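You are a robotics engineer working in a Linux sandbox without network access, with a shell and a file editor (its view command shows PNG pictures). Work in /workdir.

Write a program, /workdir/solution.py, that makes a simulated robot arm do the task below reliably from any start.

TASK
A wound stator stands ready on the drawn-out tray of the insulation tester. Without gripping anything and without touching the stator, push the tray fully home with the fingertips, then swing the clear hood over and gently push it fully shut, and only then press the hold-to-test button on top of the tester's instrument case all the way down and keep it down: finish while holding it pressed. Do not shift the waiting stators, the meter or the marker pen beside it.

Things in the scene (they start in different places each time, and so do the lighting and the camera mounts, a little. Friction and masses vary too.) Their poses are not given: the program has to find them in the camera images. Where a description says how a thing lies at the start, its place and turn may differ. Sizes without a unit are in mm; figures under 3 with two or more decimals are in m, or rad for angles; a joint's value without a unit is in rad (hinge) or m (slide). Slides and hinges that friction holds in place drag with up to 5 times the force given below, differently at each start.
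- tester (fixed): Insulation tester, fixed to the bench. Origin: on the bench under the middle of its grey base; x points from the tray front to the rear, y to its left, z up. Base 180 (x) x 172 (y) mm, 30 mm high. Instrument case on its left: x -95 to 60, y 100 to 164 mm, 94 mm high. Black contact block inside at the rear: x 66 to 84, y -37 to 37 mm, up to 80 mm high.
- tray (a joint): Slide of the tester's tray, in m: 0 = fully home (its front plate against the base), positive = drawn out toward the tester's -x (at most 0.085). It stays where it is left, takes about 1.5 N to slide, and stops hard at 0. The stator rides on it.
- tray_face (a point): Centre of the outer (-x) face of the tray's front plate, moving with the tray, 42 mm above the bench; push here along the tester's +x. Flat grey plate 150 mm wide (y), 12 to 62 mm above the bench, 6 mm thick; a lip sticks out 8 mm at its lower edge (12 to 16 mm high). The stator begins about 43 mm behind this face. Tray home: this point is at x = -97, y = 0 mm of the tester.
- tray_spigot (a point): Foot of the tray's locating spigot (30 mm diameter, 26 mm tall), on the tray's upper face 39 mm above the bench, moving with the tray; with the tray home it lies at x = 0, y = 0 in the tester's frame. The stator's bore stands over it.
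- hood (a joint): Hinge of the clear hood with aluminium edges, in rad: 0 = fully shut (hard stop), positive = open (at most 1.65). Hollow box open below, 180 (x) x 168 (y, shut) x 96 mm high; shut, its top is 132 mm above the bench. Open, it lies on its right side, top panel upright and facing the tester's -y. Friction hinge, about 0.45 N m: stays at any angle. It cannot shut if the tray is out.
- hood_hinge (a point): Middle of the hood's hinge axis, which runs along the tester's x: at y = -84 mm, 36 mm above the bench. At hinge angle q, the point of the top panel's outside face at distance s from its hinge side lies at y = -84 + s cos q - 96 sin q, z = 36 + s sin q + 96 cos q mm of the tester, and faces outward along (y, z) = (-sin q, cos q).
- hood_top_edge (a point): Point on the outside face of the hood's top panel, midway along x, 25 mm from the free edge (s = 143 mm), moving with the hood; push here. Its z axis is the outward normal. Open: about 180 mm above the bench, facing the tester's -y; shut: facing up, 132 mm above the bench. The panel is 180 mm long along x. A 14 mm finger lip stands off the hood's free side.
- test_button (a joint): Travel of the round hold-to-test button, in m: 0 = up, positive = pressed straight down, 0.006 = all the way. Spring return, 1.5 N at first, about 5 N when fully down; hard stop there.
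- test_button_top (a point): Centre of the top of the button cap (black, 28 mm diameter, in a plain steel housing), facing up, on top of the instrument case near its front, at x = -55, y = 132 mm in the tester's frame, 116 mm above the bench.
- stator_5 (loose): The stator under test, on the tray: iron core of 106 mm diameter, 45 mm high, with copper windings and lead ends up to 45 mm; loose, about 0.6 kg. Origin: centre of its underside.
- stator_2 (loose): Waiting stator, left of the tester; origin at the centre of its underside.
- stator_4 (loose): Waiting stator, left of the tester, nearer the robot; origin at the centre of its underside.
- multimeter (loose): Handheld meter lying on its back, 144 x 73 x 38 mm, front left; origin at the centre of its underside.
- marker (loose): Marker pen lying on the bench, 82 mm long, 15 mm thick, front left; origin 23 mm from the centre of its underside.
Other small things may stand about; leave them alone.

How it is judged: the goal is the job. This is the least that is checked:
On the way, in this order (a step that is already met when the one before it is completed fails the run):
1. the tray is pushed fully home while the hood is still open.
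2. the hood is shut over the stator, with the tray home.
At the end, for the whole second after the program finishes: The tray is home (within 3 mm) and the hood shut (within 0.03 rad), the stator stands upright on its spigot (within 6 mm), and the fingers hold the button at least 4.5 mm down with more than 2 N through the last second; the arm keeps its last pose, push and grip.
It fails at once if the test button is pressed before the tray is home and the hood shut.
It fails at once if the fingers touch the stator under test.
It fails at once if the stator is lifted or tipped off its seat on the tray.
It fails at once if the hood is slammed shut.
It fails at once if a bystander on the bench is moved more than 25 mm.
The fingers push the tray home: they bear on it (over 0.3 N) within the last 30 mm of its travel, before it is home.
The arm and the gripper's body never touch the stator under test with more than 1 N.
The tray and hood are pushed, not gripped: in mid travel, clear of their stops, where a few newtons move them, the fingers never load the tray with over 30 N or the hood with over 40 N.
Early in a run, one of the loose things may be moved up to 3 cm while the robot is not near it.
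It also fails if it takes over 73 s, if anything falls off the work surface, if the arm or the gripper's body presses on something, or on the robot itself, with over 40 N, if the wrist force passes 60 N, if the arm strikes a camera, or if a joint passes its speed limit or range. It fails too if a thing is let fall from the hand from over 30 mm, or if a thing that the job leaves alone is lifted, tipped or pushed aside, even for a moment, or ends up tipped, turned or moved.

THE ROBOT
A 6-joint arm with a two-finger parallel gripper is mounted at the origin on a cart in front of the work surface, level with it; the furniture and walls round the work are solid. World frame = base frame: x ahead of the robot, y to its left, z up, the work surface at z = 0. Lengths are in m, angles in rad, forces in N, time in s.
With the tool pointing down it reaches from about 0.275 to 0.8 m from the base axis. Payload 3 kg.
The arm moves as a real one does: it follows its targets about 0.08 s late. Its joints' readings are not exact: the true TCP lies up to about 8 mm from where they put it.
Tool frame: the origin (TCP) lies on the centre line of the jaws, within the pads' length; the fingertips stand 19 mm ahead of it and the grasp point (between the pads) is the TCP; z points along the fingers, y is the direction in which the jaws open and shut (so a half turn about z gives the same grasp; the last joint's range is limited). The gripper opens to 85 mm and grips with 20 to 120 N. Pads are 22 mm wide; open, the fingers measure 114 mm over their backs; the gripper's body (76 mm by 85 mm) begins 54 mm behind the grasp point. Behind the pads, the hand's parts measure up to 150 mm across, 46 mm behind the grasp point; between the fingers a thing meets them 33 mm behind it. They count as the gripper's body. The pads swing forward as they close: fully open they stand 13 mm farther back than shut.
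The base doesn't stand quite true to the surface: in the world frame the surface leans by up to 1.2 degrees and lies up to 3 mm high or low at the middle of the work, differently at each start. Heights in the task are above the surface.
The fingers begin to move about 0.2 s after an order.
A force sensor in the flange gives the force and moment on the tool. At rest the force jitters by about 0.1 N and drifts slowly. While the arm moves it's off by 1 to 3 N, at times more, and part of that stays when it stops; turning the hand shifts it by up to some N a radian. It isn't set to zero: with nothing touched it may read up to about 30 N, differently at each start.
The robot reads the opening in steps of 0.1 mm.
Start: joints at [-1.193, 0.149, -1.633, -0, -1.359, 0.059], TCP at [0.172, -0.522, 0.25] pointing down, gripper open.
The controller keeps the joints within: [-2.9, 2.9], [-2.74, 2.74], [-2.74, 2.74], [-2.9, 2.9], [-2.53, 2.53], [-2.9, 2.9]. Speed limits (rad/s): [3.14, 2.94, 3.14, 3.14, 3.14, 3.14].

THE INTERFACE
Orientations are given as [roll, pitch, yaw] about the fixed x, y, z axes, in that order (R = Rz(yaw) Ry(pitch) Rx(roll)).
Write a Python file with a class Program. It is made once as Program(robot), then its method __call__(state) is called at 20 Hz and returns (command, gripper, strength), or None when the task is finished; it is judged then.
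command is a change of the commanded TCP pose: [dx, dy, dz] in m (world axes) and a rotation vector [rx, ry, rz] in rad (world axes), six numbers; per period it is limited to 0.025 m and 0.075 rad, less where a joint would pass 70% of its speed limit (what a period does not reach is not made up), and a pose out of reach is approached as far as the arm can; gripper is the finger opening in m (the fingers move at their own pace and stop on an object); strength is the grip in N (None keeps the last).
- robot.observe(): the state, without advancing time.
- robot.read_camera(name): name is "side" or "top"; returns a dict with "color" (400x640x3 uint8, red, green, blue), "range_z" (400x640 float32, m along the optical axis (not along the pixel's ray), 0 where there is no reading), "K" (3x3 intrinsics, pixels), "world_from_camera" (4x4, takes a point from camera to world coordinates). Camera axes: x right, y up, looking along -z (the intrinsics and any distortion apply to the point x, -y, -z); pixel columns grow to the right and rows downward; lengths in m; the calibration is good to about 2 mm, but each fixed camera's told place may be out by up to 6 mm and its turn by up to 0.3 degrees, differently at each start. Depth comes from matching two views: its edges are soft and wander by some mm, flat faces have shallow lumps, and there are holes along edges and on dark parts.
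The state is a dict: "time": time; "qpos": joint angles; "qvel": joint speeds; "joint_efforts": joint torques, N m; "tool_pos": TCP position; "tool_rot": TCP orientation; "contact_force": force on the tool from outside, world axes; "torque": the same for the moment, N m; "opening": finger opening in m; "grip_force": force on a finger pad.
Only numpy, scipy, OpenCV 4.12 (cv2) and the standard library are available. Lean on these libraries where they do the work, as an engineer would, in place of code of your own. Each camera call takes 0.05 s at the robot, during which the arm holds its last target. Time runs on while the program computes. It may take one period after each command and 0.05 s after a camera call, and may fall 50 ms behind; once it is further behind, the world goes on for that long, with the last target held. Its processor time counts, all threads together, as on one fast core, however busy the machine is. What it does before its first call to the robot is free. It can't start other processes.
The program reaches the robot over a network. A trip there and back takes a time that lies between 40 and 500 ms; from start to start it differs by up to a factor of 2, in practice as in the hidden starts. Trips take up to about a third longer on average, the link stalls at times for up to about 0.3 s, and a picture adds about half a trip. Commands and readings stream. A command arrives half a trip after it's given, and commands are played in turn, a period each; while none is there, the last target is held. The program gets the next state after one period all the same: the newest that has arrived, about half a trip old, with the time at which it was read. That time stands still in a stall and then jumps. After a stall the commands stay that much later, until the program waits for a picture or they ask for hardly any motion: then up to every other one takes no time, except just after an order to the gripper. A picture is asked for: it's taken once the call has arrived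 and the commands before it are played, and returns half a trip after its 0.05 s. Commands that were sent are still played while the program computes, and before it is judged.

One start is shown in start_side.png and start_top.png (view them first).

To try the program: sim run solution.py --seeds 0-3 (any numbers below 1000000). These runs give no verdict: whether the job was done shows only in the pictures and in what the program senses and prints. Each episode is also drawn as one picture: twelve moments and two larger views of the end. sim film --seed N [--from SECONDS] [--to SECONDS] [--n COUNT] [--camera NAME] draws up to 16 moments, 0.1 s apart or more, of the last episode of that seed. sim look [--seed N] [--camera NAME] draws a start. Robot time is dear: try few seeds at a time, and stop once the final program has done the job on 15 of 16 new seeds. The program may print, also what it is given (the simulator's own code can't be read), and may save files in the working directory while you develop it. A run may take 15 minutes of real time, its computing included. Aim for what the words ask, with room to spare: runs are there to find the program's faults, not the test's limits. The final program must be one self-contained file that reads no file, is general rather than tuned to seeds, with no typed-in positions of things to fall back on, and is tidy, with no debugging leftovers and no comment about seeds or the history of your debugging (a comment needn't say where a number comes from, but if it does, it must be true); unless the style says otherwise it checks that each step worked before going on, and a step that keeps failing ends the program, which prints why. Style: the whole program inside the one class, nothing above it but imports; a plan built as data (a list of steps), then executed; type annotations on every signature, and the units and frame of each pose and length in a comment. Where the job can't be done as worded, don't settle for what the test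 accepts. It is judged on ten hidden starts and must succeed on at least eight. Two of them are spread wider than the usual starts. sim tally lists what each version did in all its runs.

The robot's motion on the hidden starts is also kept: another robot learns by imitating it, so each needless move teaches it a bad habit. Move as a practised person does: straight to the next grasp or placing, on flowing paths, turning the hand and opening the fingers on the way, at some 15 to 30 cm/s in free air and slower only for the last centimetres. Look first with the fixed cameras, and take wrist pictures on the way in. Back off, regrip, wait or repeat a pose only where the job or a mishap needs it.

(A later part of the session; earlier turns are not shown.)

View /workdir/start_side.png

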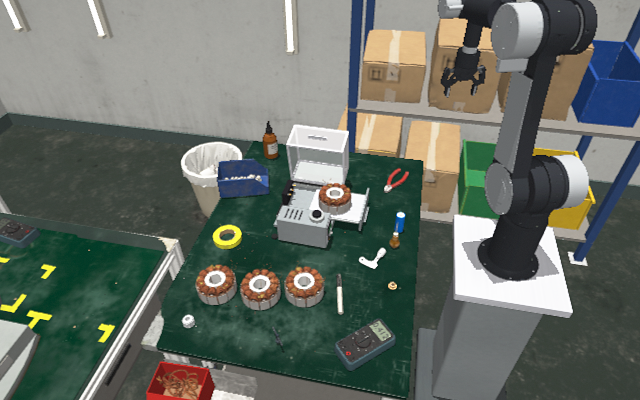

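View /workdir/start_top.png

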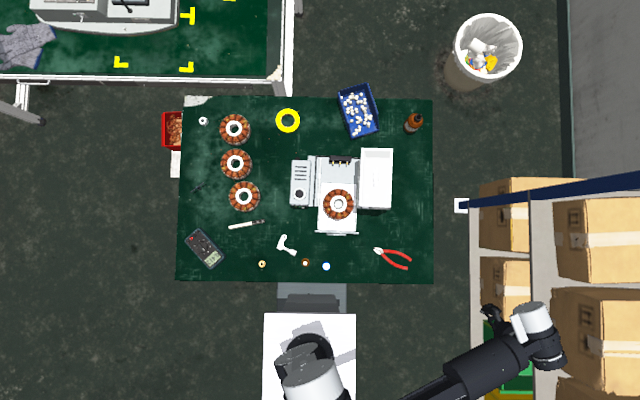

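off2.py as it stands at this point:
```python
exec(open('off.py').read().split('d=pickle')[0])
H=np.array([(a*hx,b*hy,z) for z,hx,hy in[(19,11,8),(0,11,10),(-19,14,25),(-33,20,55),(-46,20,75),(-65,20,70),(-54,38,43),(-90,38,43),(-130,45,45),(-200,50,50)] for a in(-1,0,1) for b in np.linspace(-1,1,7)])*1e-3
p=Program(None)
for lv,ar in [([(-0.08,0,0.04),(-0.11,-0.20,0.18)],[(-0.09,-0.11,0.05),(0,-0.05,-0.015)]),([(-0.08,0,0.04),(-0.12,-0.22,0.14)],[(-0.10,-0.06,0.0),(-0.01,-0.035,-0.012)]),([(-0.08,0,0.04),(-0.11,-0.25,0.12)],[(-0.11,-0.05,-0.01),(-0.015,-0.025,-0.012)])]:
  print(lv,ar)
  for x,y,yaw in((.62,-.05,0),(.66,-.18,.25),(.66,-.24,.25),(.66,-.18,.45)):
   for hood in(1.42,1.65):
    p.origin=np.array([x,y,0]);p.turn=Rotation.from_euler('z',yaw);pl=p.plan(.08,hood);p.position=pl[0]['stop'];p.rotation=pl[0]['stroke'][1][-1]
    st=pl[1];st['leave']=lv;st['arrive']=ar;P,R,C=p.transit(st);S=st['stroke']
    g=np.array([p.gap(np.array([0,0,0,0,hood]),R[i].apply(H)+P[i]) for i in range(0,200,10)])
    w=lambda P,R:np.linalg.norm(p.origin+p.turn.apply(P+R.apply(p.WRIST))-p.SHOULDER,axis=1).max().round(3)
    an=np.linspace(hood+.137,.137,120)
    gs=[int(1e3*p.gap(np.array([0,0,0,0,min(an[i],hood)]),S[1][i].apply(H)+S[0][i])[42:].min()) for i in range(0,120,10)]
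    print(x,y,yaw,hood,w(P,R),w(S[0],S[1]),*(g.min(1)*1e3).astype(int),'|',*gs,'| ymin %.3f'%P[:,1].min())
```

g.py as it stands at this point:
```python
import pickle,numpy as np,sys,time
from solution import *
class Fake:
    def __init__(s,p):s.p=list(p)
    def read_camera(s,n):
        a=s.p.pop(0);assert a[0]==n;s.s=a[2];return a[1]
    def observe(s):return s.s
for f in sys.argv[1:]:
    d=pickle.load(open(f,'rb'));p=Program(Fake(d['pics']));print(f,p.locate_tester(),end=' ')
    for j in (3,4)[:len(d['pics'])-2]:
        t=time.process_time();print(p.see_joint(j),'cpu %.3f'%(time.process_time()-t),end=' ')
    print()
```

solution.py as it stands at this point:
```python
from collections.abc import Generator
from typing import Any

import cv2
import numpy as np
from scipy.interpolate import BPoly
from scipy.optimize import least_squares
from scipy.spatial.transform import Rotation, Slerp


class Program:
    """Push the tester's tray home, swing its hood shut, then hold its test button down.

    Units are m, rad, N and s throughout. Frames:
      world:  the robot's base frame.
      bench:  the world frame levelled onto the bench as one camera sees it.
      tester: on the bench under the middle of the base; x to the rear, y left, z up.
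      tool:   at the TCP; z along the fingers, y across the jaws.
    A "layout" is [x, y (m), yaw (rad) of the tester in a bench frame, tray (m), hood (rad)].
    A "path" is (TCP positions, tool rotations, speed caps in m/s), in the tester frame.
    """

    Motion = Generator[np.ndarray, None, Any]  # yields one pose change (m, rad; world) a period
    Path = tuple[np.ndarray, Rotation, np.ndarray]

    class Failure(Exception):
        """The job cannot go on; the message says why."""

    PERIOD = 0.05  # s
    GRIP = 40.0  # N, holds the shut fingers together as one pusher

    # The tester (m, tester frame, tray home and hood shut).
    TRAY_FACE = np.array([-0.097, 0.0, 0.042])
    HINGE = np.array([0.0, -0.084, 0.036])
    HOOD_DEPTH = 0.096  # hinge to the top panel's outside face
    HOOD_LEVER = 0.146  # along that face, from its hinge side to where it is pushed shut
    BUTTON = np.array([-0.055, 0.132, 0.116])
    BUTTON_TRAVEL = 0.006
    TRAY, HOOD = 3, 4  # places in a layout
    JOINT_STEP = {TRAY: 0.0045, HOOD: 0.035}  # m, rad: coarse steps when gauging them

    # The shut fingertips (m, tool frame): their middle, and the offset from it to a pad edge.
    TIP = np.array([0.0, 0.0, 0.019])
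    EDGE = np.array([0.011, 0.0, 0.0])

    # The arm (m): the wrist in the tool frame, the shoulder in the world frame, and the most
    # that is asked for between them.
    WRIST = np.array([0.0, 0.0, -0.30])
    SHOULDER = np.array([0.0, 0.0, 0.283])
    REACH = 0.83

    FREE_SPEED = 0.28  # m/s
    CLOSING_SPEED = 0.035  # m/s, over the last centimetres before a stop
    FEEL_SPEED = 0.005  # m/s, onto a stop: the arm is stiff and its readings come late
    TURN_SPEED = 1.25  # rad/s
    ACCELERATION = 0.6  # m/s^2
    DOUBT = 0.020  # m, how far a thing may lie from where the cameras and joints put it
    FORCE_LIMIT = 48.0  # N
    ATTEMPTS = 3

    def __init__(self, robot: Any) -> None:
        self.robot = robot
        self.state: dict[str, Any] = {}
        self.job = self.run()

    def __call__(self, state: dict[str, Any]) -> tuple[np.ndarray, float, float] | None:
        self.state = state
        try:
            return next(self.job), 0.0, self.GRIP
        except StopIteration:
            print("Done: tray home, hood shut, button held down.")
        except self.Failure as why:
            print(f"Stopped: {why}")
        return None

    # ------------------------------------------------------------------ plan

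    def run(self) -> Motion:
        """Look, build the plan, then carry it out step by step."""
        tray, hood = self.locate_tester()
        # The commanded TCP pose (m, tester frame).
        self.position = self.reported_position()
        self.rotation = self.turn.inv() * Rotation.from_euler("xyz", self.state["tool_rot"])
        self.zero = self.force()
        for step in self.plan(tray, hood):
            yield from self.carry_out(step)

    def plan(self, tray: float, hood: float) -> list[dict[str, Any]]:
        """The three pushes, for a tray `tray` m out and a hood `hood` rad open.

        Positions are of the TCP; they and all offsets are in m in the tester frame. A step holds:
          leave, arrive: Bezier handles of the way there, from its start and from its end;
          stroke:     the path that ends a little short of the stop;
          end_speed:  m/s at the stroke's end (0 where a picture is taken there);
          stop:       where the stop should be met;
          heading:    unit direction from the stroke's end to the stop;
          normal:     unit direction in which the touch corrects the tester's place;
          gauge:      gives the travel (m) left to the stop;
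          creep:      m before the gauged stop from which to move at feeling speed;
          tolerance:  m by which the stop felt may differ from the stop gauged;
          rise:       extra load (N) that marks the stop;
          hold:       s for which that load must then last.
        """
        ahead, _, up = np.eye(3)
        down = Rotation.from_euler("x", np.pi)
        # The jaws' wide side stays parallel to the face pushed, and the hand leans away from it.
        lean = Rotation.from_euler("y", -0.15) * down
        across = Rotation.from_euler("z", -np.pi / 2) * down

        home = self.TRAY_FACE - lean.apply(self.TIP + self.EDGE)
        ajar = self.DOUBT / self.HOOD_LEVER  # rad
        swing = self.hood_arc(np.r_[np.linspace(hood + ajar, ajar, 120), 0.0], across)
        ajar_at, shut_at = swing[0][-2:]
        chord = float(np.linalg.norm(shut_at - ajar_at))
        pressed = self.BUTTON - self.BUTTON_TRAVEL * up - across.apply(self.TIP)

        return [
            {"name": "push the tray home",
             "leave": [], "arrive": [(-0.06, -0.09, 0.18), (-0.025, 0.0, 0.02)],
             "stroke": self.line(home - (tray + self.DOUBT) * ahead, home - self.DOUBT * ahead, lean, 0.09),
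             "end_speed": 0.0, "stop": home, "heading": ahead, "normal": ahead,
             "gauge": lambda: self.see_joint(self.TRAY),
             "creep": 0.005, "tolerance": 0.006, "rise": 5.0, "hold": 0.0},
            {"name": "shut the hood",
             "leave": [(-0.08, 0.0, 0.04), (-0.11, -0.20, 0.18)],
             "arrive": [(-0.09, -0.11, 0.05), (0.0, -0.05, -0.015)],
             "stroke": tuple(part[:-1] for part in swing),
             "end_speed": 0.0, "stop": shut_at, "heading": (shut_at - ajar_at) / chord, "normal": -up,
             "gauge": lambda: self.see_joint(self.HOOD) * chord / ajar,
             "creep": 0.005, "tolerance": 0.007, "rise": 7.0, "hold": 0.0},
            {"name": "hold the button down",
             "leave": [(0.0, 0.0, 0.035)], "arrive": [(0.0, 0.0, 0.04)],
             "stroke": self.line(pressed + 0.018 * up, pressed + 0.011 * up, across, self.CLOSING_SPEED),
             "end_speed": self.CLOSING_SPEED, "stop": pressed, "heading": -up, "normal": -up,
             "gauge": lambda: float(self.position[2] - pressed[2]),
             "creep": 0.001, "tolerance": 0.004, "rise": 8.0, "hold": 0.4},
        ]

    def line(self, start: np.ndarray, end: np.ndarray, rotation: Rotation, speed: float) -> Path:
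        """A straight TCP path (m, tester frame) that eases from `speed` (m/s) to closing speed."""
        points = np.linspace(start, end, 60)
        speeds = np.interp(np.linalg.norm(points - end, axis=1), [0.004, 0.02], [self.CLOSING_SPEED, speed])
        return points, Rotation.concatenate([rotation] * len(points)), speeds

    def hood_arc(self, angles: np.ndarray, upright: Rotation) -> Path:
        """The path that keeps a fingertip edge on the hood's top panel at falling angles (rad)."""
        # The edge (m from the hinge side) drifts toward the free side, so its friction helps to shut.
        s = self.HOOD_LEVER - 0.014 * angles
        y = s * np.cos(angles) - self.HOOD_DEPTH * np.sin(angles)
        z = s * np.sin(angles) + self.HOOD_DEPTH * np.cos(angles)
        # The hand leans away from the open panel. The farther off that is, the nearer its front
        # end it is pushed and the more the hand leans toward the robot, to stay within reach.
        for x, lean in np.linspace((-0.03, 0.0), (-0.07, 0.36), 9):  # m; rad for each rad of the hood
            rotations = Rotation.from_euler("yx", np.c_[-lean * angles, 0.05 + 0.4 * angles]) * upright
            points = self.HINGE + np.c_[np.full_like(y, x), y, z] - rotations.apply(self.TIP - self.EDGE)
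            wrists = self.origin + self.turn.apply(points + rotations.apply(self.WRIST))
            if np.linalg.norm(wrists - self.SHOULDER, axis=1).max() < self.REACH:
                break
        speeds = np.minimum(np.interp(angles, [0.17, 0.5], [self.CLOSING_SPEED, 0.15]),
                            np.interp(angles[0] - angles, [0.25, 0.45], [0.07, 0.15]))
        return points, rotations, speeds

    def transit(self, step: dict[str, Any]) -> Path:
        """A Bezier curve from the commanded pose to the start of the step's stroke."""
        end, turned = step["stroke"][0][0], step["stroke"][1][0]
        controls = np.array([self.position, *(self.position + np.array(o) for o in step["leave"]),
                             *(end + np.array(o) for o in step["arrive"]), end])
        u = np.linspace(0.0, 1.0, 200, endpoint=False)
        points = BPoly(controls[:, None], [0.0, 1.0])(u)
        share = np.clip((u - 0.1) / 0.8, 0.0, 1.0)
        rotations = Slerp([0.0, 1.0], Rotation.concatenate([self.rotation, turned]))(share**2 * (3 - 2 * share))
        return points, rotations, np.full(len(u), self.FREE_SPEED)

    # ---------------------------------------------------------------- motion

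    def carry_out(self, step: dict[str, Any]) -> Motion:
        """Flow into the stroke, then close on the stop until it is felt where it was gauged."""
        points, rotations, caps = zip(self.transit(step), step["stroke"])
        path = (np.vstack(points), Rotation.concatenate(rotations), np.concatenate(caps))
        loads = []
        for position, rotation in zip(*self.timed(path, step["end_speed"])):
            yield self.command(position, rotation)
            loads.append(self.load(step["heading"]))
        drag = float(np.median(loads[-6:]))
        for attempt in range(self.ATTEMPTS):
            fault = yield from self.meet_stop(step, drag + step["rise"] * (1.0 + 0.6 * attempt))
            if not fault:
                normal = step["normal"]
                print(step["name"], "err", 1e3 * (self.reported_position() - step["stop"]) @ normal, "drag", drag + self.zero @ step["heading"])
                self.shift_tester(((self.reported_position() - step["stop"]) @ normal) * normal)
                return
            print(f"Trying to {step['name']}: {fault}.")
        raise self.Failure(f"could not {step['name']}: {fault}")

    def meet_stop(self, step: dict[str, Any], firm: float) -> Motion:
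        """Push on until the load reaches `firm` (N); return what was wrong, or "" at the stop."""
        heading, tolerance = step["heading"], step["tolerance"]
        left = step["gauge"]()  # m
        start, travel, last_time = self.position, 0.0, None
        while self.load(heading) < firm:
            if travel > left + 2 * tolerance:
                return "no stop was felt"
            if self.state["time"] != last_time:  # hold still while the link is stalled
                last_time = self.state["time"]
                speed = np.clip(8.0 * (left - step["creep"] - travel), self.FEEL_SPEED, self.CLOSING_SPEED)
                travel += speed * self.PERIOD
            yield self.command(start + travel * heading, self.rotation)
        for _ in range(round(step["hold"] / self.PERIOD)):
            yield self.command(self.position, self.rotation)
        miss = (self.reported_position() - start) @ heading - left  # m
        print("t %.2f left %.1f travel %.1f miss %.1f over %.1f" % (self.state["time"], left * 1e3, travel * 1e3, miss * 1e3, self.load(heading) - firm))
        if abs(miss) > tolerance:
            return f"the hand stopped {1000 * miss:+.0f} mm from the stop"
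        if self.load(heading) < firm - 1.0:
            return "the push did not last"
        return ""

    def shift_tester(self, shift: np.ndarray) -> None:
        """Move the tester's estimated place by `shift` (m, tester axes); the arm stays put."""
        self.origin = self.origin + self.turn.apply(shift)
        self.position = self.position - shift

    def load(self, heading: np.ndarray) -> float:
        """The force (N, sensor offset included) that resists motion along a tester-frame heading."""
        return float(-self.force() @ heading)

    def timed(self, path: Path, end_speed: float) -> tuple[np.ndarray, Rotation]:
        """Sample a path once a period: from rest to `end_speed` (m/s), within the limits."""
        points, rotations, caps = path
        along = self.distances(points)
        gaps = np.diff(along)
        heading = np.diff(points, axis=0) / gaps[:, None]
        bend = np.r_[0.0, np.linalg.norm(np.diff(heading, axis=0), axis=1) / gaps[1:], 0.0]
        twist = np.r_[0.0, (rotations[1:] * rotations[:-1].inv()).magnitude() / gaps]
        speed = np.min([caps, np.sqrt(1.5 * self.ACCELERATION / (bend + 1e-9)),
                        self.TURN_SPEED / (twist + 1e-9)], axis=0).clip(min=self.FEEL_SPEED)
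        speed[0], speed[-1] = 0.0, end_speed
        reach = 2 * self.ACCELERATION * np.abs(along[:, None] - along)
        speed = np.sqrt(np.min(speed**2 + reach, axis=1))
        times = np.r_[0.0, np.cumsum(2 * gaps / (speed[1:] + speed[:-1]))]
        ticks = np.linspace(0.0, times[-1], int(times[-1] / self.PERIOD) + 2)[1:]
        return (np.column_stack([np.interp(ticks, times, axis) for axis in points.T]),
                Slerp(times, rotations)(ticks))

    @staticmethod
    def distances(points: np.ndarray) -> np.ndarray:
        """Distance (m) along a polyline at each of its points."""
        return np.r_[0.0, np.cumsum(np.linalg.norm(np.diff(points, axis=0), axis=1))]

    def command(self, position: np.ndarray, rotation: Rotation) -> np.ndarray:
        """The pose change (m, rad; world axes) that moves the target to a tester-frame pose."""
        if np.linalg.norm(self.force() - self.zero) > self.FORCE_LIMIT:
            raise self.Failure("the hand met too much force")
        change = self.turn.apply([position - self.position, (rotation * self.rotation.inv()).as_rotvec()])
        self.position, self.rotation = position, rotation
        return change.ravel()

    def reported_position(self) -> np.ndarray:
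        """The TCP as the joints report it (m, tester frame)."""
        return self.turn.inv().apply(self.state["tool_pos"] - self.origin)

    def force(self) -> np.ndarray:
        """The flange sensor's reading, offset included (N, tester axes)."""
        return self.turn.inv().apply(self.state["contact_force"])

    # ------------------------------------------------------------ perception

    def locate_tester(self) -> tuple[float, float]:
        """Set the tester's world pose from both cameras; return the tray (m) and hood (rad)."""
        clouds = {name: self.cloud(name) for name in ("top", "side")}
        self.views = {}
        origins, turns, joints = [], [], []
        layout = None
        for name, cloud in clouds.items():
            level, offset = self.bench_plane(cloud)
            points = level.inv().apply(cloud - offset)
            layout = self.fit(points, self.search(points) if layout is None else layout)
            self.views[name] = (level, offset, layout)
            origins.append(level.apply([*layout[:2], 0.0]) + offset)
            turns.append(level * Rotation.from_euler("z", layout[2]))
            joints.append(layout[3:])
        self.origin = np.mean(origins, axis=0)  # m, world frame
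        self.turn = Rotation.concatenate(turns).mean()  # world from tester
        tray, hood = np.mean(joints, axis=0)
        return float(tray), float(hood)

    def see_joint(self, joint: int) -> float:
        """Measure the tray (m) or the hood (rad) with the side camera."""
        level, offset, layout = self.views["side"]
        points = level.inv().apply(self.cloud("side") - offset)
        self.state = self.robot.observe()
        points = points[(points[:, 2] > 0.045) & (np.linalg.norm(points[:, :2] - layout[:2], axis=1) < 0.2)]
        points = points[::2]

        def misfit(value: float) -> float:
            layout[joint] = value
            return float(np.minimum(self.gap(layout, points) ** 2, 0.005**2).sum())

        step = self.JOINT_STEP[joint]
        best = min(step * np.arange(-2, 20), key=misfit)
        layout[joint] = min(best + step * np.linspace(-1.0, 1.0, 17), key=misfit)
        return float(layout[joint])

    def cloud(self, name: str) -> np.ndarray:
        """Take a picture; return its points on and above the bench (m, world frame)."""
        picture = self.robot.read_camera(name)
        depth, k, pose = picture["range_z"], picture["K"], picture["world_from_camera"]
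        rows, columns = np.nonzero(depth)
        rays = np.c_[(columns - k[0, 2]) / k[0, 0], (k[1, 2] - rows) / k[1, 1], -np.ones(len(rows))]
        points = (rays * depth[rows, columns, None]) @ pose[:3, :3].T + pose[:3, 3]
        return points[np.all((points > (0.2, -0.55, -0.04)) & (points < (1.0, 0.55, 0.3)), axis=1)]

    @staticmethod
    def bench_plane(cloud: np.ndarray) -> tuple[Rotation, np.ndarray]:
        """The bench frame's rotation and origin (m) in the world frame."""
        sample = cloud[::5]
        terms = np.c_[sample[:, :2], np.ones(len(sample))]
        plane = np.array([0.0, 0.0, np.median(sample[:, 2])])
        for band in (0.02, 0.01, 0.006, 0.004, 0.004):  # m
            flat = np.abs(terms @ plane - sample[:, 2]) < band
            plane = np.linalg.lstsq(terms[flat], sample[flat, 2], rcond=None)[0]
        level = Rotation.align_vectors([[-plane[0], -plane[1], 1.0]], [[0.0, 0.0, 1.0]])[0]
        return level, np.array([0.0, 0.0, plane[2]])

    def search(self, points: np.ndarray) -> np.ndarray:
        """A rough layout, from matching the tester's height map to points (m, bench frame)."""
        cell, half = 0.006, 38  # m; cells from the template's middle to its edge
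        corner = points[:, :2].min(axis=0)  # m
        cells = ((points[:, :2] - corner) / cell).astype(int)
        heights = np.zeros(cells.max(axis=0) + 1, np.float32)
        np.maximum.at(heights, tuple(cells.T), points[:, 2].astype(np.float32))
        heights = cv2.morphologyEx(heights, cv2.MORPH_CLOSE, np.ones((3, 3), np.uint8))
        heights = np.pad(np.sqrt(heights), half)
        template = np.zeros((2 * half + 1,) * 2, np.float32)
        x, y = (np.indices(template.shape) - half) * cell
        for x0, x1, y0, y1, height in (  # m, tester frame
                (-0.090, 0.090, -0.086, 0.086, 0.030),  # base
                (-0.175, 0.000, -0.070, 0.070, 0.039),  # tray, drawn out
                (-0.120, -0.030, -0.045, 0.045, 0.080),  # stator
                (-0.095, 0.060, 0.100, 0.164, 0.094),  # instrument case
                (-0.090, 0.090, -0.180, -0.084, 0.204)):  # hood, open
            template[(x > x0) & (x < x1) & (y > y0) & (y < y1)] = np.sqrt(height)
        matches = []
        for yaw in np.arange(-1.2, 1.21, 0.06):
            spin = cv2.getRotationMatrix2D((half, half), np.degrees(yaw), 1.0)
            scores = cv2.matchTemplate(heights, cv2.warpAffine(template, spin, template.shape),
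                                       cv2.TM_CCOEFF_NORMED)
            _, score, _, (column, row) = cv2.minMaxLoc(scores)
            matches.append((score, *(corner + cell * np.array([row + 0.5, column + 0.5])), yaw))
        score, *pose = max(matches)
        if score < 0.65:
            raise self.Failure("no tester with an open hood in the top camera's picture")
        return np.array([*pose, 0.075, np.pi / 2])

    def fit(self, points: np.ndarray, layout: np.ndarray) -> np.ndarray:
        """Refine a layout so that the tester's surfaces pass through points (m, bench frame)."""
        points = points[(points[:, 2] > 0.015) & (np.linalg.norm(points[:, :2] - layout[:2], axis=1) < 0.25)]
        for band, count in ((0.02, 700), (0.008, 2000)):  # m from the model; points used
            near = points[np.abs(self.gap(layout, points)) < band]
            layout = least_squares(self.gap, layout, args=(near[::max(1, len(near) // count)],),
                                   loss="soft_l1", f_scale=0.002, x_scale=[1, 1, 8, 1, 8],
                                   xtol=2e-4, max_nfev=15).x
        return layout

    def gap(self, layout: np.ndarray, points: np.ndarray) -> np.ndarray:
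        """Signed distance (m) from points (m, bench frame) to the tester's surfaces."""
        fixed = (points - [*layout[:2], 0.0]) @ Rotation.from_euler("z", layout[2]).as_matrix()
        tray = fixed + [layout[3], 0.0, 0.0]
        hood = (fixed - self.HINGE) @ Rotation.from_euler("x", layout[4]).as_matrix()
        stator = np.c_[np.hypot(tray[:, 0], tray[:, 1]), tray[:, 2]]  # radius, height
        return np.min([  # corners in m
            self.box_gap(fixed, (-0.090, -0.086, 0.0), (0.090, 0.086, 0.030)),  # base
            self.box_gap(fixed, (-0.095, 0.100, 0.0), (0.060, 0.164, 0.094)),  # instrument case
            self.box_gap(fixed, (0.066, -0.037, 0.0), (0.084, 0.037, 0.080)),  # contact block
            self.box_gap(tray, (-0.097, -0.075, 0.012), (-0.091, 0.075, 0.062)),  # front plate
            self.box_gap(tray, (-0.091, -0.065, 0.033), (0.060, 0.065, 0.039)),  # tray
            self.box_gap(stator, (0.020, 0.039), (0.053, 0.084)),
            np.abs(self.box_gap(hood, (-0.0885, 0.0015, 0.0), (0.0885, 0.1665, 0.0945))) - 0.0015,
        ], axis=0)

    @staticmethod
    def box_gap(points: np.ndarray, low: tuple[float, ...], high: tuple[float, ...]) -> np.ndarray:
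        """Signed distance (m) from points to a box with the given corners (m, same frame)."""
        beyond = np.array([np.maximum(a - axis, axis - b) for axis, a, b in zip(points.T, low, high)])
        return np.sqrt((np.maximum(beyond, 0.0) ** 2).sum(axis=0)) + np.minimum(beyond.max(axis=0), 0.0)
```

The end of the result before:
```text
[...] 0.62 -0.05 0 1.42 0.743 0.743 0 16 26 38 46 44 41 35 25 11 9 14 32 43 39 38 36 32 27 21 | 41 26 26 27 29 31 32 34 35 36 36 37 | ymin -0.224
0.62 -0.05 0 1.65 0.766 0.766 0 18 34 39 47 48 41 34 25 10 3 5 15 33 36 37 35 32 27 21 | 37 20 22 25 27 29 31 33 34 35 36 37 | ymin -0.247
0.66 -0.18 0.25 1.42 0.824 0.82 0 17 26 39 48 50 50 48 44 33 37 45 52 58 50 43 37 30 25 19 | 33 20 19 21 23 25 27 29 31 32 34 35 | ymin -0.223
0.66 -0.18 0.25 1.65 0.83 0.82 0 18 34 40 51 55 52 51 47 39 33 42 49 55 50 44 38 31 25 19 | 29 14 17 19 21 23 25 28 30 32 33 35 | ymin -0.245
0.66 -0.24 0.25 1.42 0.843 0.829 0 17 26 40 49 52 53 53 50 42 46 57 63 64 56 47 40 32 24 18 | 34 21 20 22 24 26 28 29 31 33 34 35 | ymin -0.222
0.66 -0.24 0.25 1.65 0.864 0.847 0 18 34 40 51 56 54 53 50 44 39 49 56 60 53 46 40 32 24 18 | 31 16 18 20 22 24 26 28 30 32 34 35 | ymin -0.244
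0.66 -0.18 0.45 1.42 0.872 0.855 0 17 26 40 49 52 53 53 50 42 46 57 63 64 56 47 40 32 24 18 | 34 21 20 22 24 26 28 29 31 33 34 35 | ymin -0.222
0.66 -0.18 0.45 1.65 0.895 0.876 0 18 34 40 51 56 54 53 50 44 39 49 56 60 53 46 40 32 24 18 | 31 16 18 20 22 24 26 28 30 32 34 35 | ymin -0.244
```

```bash
cd /workdir; sed -i 's/np.linspace((-0.03, 0.0), (-0.07, 0.36), 9)/np.linspace((-0.045, 0.0), (-0.07, 0.36), 9)/' solution.py
python3 - <<'E'
import re
s=open('off2.py').read()
s=re.sub(r'for lv,ar in .*','for lv,ar in [([(-0.08,0,0.04),(-0.13,-0.23,0.15)],[(-0.115,-0.085,0.02),(-0.005,-0.04,-0.012)]),([(-0.08,0,0.04),(-0.13,-0.25,0.15)],[(-0.125,-0.075,0.02),(-0.005,-0.035,-0.012)])]:',s)
open('off2.py','w').write(s)
E
python3 off2.py
```

```text
[(-0.08, 0, 0.04), (-0.13, -0.23, 0.15)] [(-0.115, -0.085, 0.02), (-0.005, -0.04, -0.012)]
0.62 -0.05 0 1.42 0.735 0.732 0 17 27 41 51 52 50 45 38 25 27 35 48 62 57 53 49 43 34 25 | 41 26 26 27 29 31 32 34 35 36 36 37 | ymin -0.237
0.62 -0.05 0 1.65 0.758 0.754 0 19 36 42 52 56 50 45 38 26 15 24 32 46 52 49 47 42 34 25 | 37 20 22 25 27 29 31 33 34 35 36 37 | ymin -0.260
0.66 -0.18 0.25 1.42 0.836 0.818 0 17 28 42 53 56 57 56 54 45 52 64 71 72 65 57 50 41 32 23 | 34 20 20 22 24 26 28 29 31 33 34 35 | ymin -0.237
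0.66 -0.18 0.25 1.65 0.843 0.819 0 19 36 43 56 61 59 59 58 53 50 61 66 68 61 55 49 40 32 23 | 30 15 17 19 21 24 26 28 30 32 34 35 | ymin -0.258
0.66 -0.24 0.25 1.42 0.857 0.829 0 17 28 42 54 57 60 60 59 53 61 74 79 75 68 60 52 41 31 22 | 34 21 20 22 24 26 28 29 31 33 34 35 | ymin -0.236
0.66 -0.24 0.25 1.65 0.877 0.847 0 19 36 44 56 62 60 61 61 57 55 66 71 70 63 57 50 40 31 22 | 31 16 18 20 22 24 26 28 30 32 34 35 | ymin -0.258
0.66 -0.18 0.45 1.42 0.886 0.855 0 17 28 42 54 57 60 60 59 53 61 74 79 75 68 60 52 41 31 22 | 34 21 20 22 24 26 28 29 31 33 34 35 | ymin -0.236
0.66 -0.18 0.45 1.65 0.909 0.876 0 19 36 44 56 62 60 61 61 57 55 66 71 70 63 57 50 40 31 22 | 31 16 18 20 22 24 26 28 30 32 34 35 | ymin -0.258
[(-0.08, 0, 0.04), (-0.13, -0.25, 0.15)] [(-0.125, -0.075, 0.02), (-0.005, -0.035, -0.012)]
0.62 -0.05 0 1.42 0.733 0.732 0 17 27 41 51 52 51 47 40 27 30 37 48 60 56 50 46 40 32 24 | 41 26 26 27 29 31 32 34 35 36 36 37 | ymin -0.235
0.62 -0.05 0 1.65 0.757 0.754 0 19 36 42 53 56 51 46 40 29 17 25 34 44 51 47 44 39 32 24 | 37 20 22 25 27 29 31 33 34 35 36 37 | ymin -0.257
0.66 -0.18 0.25 1.42 0.832 0.818 0 17 27 42 53 56 59 58 56 48 55 66 73 74 64 56 48 38 30 22 | 34 20 20 22 24 26 28 29 31 33 34 35 | ymin -0.234
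0.66 -0.18 0.25 1.65 0.84 0.819 0 19 36 43 56 62 60 61 60 56 53 63 68 70 62 54 47 38 30 21 | 30 15 17 19 21 24 26 28 30 32 34 35 | ymin -0.256
0.66 -0.24 0.25 1.42 0.853 0.829 0 17 27 43 54 58 61 62 61 56 64 76 82 77 68 59 50 39 29 21 | 34 21 20 22 24 26 28 29 31 33 34 35 | ymin -0.234
0.66 -0.24 0.25 1.65 0.874 0.847 0 19 36 43 56 62 61 63 63 60 58 69 73 72 63 55 48 38 29 21 | 31 16 18 20 22 24 26 28 30 32 34 35 | ymin -0.255
0.66 -0.18 0.45 1.42 0.883 0.855 0 17 27 43 54 58 61 62 61 56 64 76 82 77 68 59 50 39 29 21 | 34 21 20 22 24 26 28 29 31 33 34 35 | ymin -0.234
0.66 -0.18 0.45 1.65 0.906 0.876 0 19 36 43 56 62 61 63 63 60 58 69 73 72 63 55 48 38 29 21 | 31 16 18 20 22 24 26 28 30 32 34 35 | ymin -0.255
```

```bash
cd /workdir; sed -i 's/(-0.11, -0.20, 0.18)/(-0.14, -0.25, 0.15)/; s/(-0.09, -0.11, 0.05), (0.0, -0.05, -0.015)/(-0.135, -0.08, 0.02), (-0.005, -0.035, -0.012)/' solution.py; mkdir -p old; mv logs/* old; cat solution.py logtail.py > dev.py; sim run dev.py --seeds 2-5
cat > an2.py <<'E'
import pickle,numpy as np,sys,cv2
ims=[]
for f in sys.argv[1:]:
    d=pickle.load(open(f,'rb'));R=d['turn'];L=d['log'];z=L[0][0]['contact_force']
    t=np.array([s['time'] for s,_,_ in L]);F=np.array([(s['contact_force']-z)@R for s,_,_ in L]);P=np.array([s['tool_pos'] for s,_,_ in L])
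    v=np.r_[0,np.linalg.norm(P[2:]-P[:-2],axis=1)/np.maximum(t[2:]-t[:-2],1e-3),0]
    im=np.full((300,1800,3),255,'u1')
    for g in range(-30,31,10):cv2.line(im,(0,150-g*5),(1800,150-g*5),(210,)*3)
    for g in range(20):cv2.line(im,(g*100,0),(g*100,300),(230,)*3)
    for y,c in((F[:,0],(0,0,255)),(F[:,1],(0,160,0)),(F[:,2],(255,0,0)),(v*100,(0,0,0))):cv2.polylines(im,[np.c_[t*100,150-y*5].astype('i4')],False,c)
    cv2.putText(im,f,(5,290),0,.5,0);ims.append(im)
cv2.imwrite('t.png',np.vstack(ims))
E
python3 an2.py logs/*
```

View /workdir/t.png

```text
seed 2: ran (16.84 s, 0.23 s of it while the program computed)
  peaks (forces smoothed over 0.04 s; joint_speed as a share of its limit): {'wrist_N': 19.42, 'joint_speed': 0.31}
  printed:
    t 6.28 left 16.9 travel 17.0 miss 0.4 over 0.9
    push the tray home err -2.7395895786875983 drag 5.77200255196736
    t 12.76 left 23.2 travel 20.2 miss -5.8 over 1.7
    shut the hood err -6.78223717324522 drag 5.423979279121315
    t 15.46 left 11.0 travel 13.9 miss 1.2 over 6.0
    hold the button down err 1.1746499268080468 drag -0.42998862228580315
    Done: tray home, hood shut, button held down.
    /workdir/logs/16179799.pkl
seed 3: ran (16.18 s, 0.36 s of it while the program computed)
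  peaks (forces smoothed over 0.04 s; joint_speed as a share of its limit): {'wrist_N': 22.58, 'joint_speed': 0.36}
  printed:
    t 5.88 left 25.3 travel 23.2 miss -3.4 over 0.3
    push the tray home err 1.8880198015903544 drag 3.973544931294191
    t 12.01 left 26.4 travel 21.2 miss -7.7 over 6.2
    Trying to shut the hood: the hand stopped -8 mm from the stop.
    t 12.18 left 2.4 travel 0.0 miss -4.8 over 3.6
    shut the hood err -5.63695103553627 drag 1.6927450653199694
    t 14.79 left 11.0 travel 13.1 miss 0.5 over 6.2
    hold the button down err 0.543922694940524 drag -0.6571058653416181
    Done: tray home, hood shut, button held down.
    /workdir/logs/16175842.pkl
seed 4: ran (15.93 s, 0.31 s of it while the program computed)
  peaks (forces smoothed over 0.04 s; joint_speed as a share of its limit): {'wrist_N': 21.66, 'joint_speed': 0.35}
  printed:
    t 5.45 left 27.6 travel 24.1 miss -3.6 over 1.0
    push the tray home err 3.933412675957426 drag 3.010960611485345
    t 11.32 left 17.6 travel 12.9 miss -7.1 over 0.1
    Trying to shut the hood: the hand stopped -7 mm from the stop.
    t 11.90 left 1.6 travel 2.0 miss -3.8 over 0.4
    shut the hood err -11.538028801692302 drag 4.034245243184464
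    t 14.54 left 11.0 travel 13.6 miss 1.1 over 4.3
    hold the button down err 1.0955144039974385 drag 0.4710504231028958
    Done: tray home, hood shut, button held down.
    /workdir/logs/16175662.pkl
seed 5: ran (15.72 s, 0.2 s of it while the program computed)
  peaks (forces smoothed over 0.04 s; joint_speed as a share of its limit): {'wrist_N': 21.99, 'joint_speed': 0.37}
  printed:
    t 5.22 left 27.6 travel 22.4 miss -5.9 over 0.7
    push the tray home err 1.685556783762726 drag 6.268792259169176
    t 11.53 left 20.0 travel 16.9 miss -7.0 over 2.6
    Trying to shut the hood: the hand stopped -7 mm from the stop.
    t 11.69 left 2.4 travel 0.0 miss -6.3 over 5.0
    shut the hood err -9.546644964996991 drag 5.623044102174579
    t 14.35 left 11.0 travel 13.6 miss 1.1 over 5.8
    hold the button down err 1.0887423081809011 drag 0.12947425092028508
    Done: tray home, hood shut, button held down.
    /workdir/logs/16175023.pkl
seed 2 drawn, picture: /workdir/pics/film_14_2.png
seed 3 drawn, picture: /workdir/pics/film_14_3.png
seed 4 drawn, picture: /workdir/pics/film_14_4.png
seed 5 drawn, picture: /workdir/pics/film_14_5.png
4 run
```

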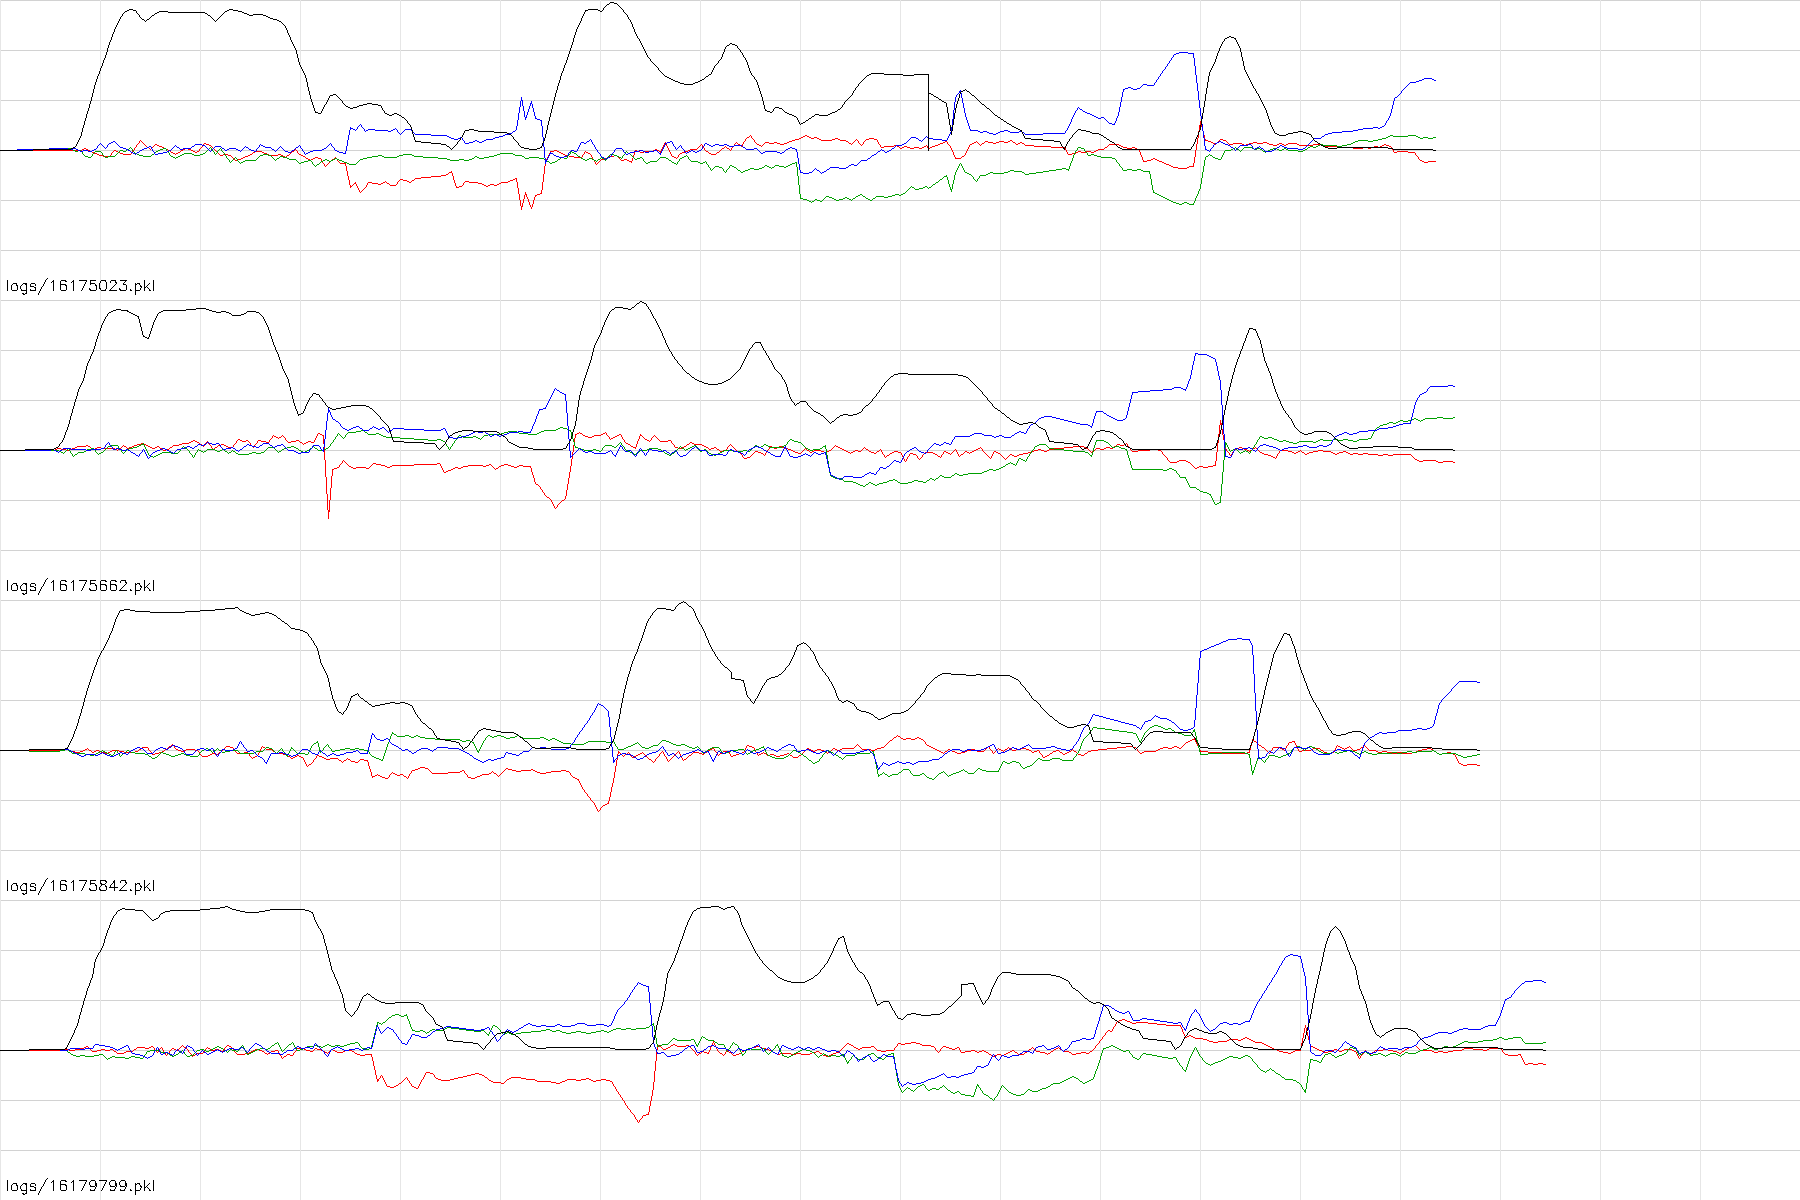

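```bash
cd /workdir; cat > g.py <<'E'
import pickle,numpy as np,sys,time,cv2
from solution import *
np.set_printoptions(precision=1,suppress=True,linewidth=170)
class Fake:
    def __init__(s,p):s.p=list(p)
    def read_camera(s,n):
        a=s.p.pop(0);assert a[0]==n;s.s=a[2];return a[1]
    def observe(s):return s.s
rows=[]
for f in sys.argv[1:]:
    d=pickle.load(open(f,'rb'));p=Program(Fake(d['pics']));print(f,p.locate_tester(),p.views['side'][2]*1e3,p.views['top'][2]*1e3)
    r=[]
    for k in (2,3):
        pic=d['pics'][k];p.robot=Fake([pic]);level,off,lay=p.views['side']
        P=level.inv().apply(p.cloud('side')-off);P=(P-[*lay[:2],0])@Rotation.from_euler('z',lay[2]).as_matrix()
        tcp=p.turn.inv().apply(pic[2]['tool_pos']-p.origin);print(' tcp',tcp*1e3,'t',pic[2]['time'],'qvel',abs(pic[2]['qvel']).max().round(3))
        im=np.full((400,500,3),255,'u1')
        if k==2:
            Q=P[(abs(P[:,1])<.08)&(P[:,2]>.01)];u,v=(Q[:,0]+.17)*2000,400-Q[:,2]*2000;c=Q[:,1]/.16+.5;m=((tcp[0]+.17)*2000,400-tcp[2]*2000)
            cv2.line(im,(146,0),(146,400),(0,0,0))
        else:
            Q=P[(abs(P[:,0])<.085)&(P[:,2]>.01)];u,v=(Q[:,1]+.11)*2000,400-(Q[:,2]-.02)*2000;c=Q[:,0]/.17+.5;m=((tcp[1]+.11)*2000,400-(tcp[2]-.02)*2000)
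            cv2.line(im,(0,176),(500,176),(0,0,0))
        C=cv2.applyColorMap((c*255).astype('u1')[:,None],cv2.COLORMAP_JET)[:,0]
        for a,b,cc in zip(u,v,C):cv2.circle(im,(int(a),int(b)),1,cc.tolist())
        cv2.circle(im,(int(m[0]),int(m[1])),5,(255,0,255),2)
        r+=[im,cv2.resize(pic[1]['color'][110:260,250:438,::-1],(500,400),interpolation=cv2.INTER_CUBIC)]
    rows.append(np.hstack(r))
cv2.imwrite('t.png',np.vstack(rows))
E
python3 g.py logs/*
```

View /workdir/t.png

```text
logs/16175023.pkl (0.0788804872505639, 1.4548534708822607) [ 614.8  -95.6 -113.9   80.7 1448.8] [ 614.7  -94.6 -108.3   77.  1460.9]
 tcp [-130.3   -0.4   59.6] t 4.3417 qvel 0.022
 tcp [-42.9  32.7 171.3] t 10.5417 qvel 0.017
logs/16175662.pkl (0.07829078949935368, 1.4590444752970062) [ 597.5 -126.9 -218.5   78.8 1449.5] [ 593.5 -124.9 -220.5   77.8 1468.6]
 tcp [-130.9    1.9   59.4] t 4.2167 qvel 0.001
 tcp [-40.2  33.3 171. ] t 10.6667 qvel 0.018
logs/16175842.pkl (0.07863969741427898, 1.464103823273446) [ 633.1   17.9   34.3   79.2 1459.2] [ 635.5   15.    42.5   78.1 1469. ]
 tcp [-130.6   -0.4   59.6] t 4.5333 qvel 0.026
 tcp [-42.3  34.1 170.8] t 11.2 qvel 0.006
logs/16179799.pkl (0.07953388469101522, 1.5378367152119496) [ 641.6   11.1 -202.2   80.7 1529.2] [ 641.7    3.2 -206.9   78.3 1546.5]
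 tcp [-128.8    1.1   60.5] t 4.6417 qvel 0.023
 tcp [-47.   33.4 172.4] t 11.65 qvel 0.022
```

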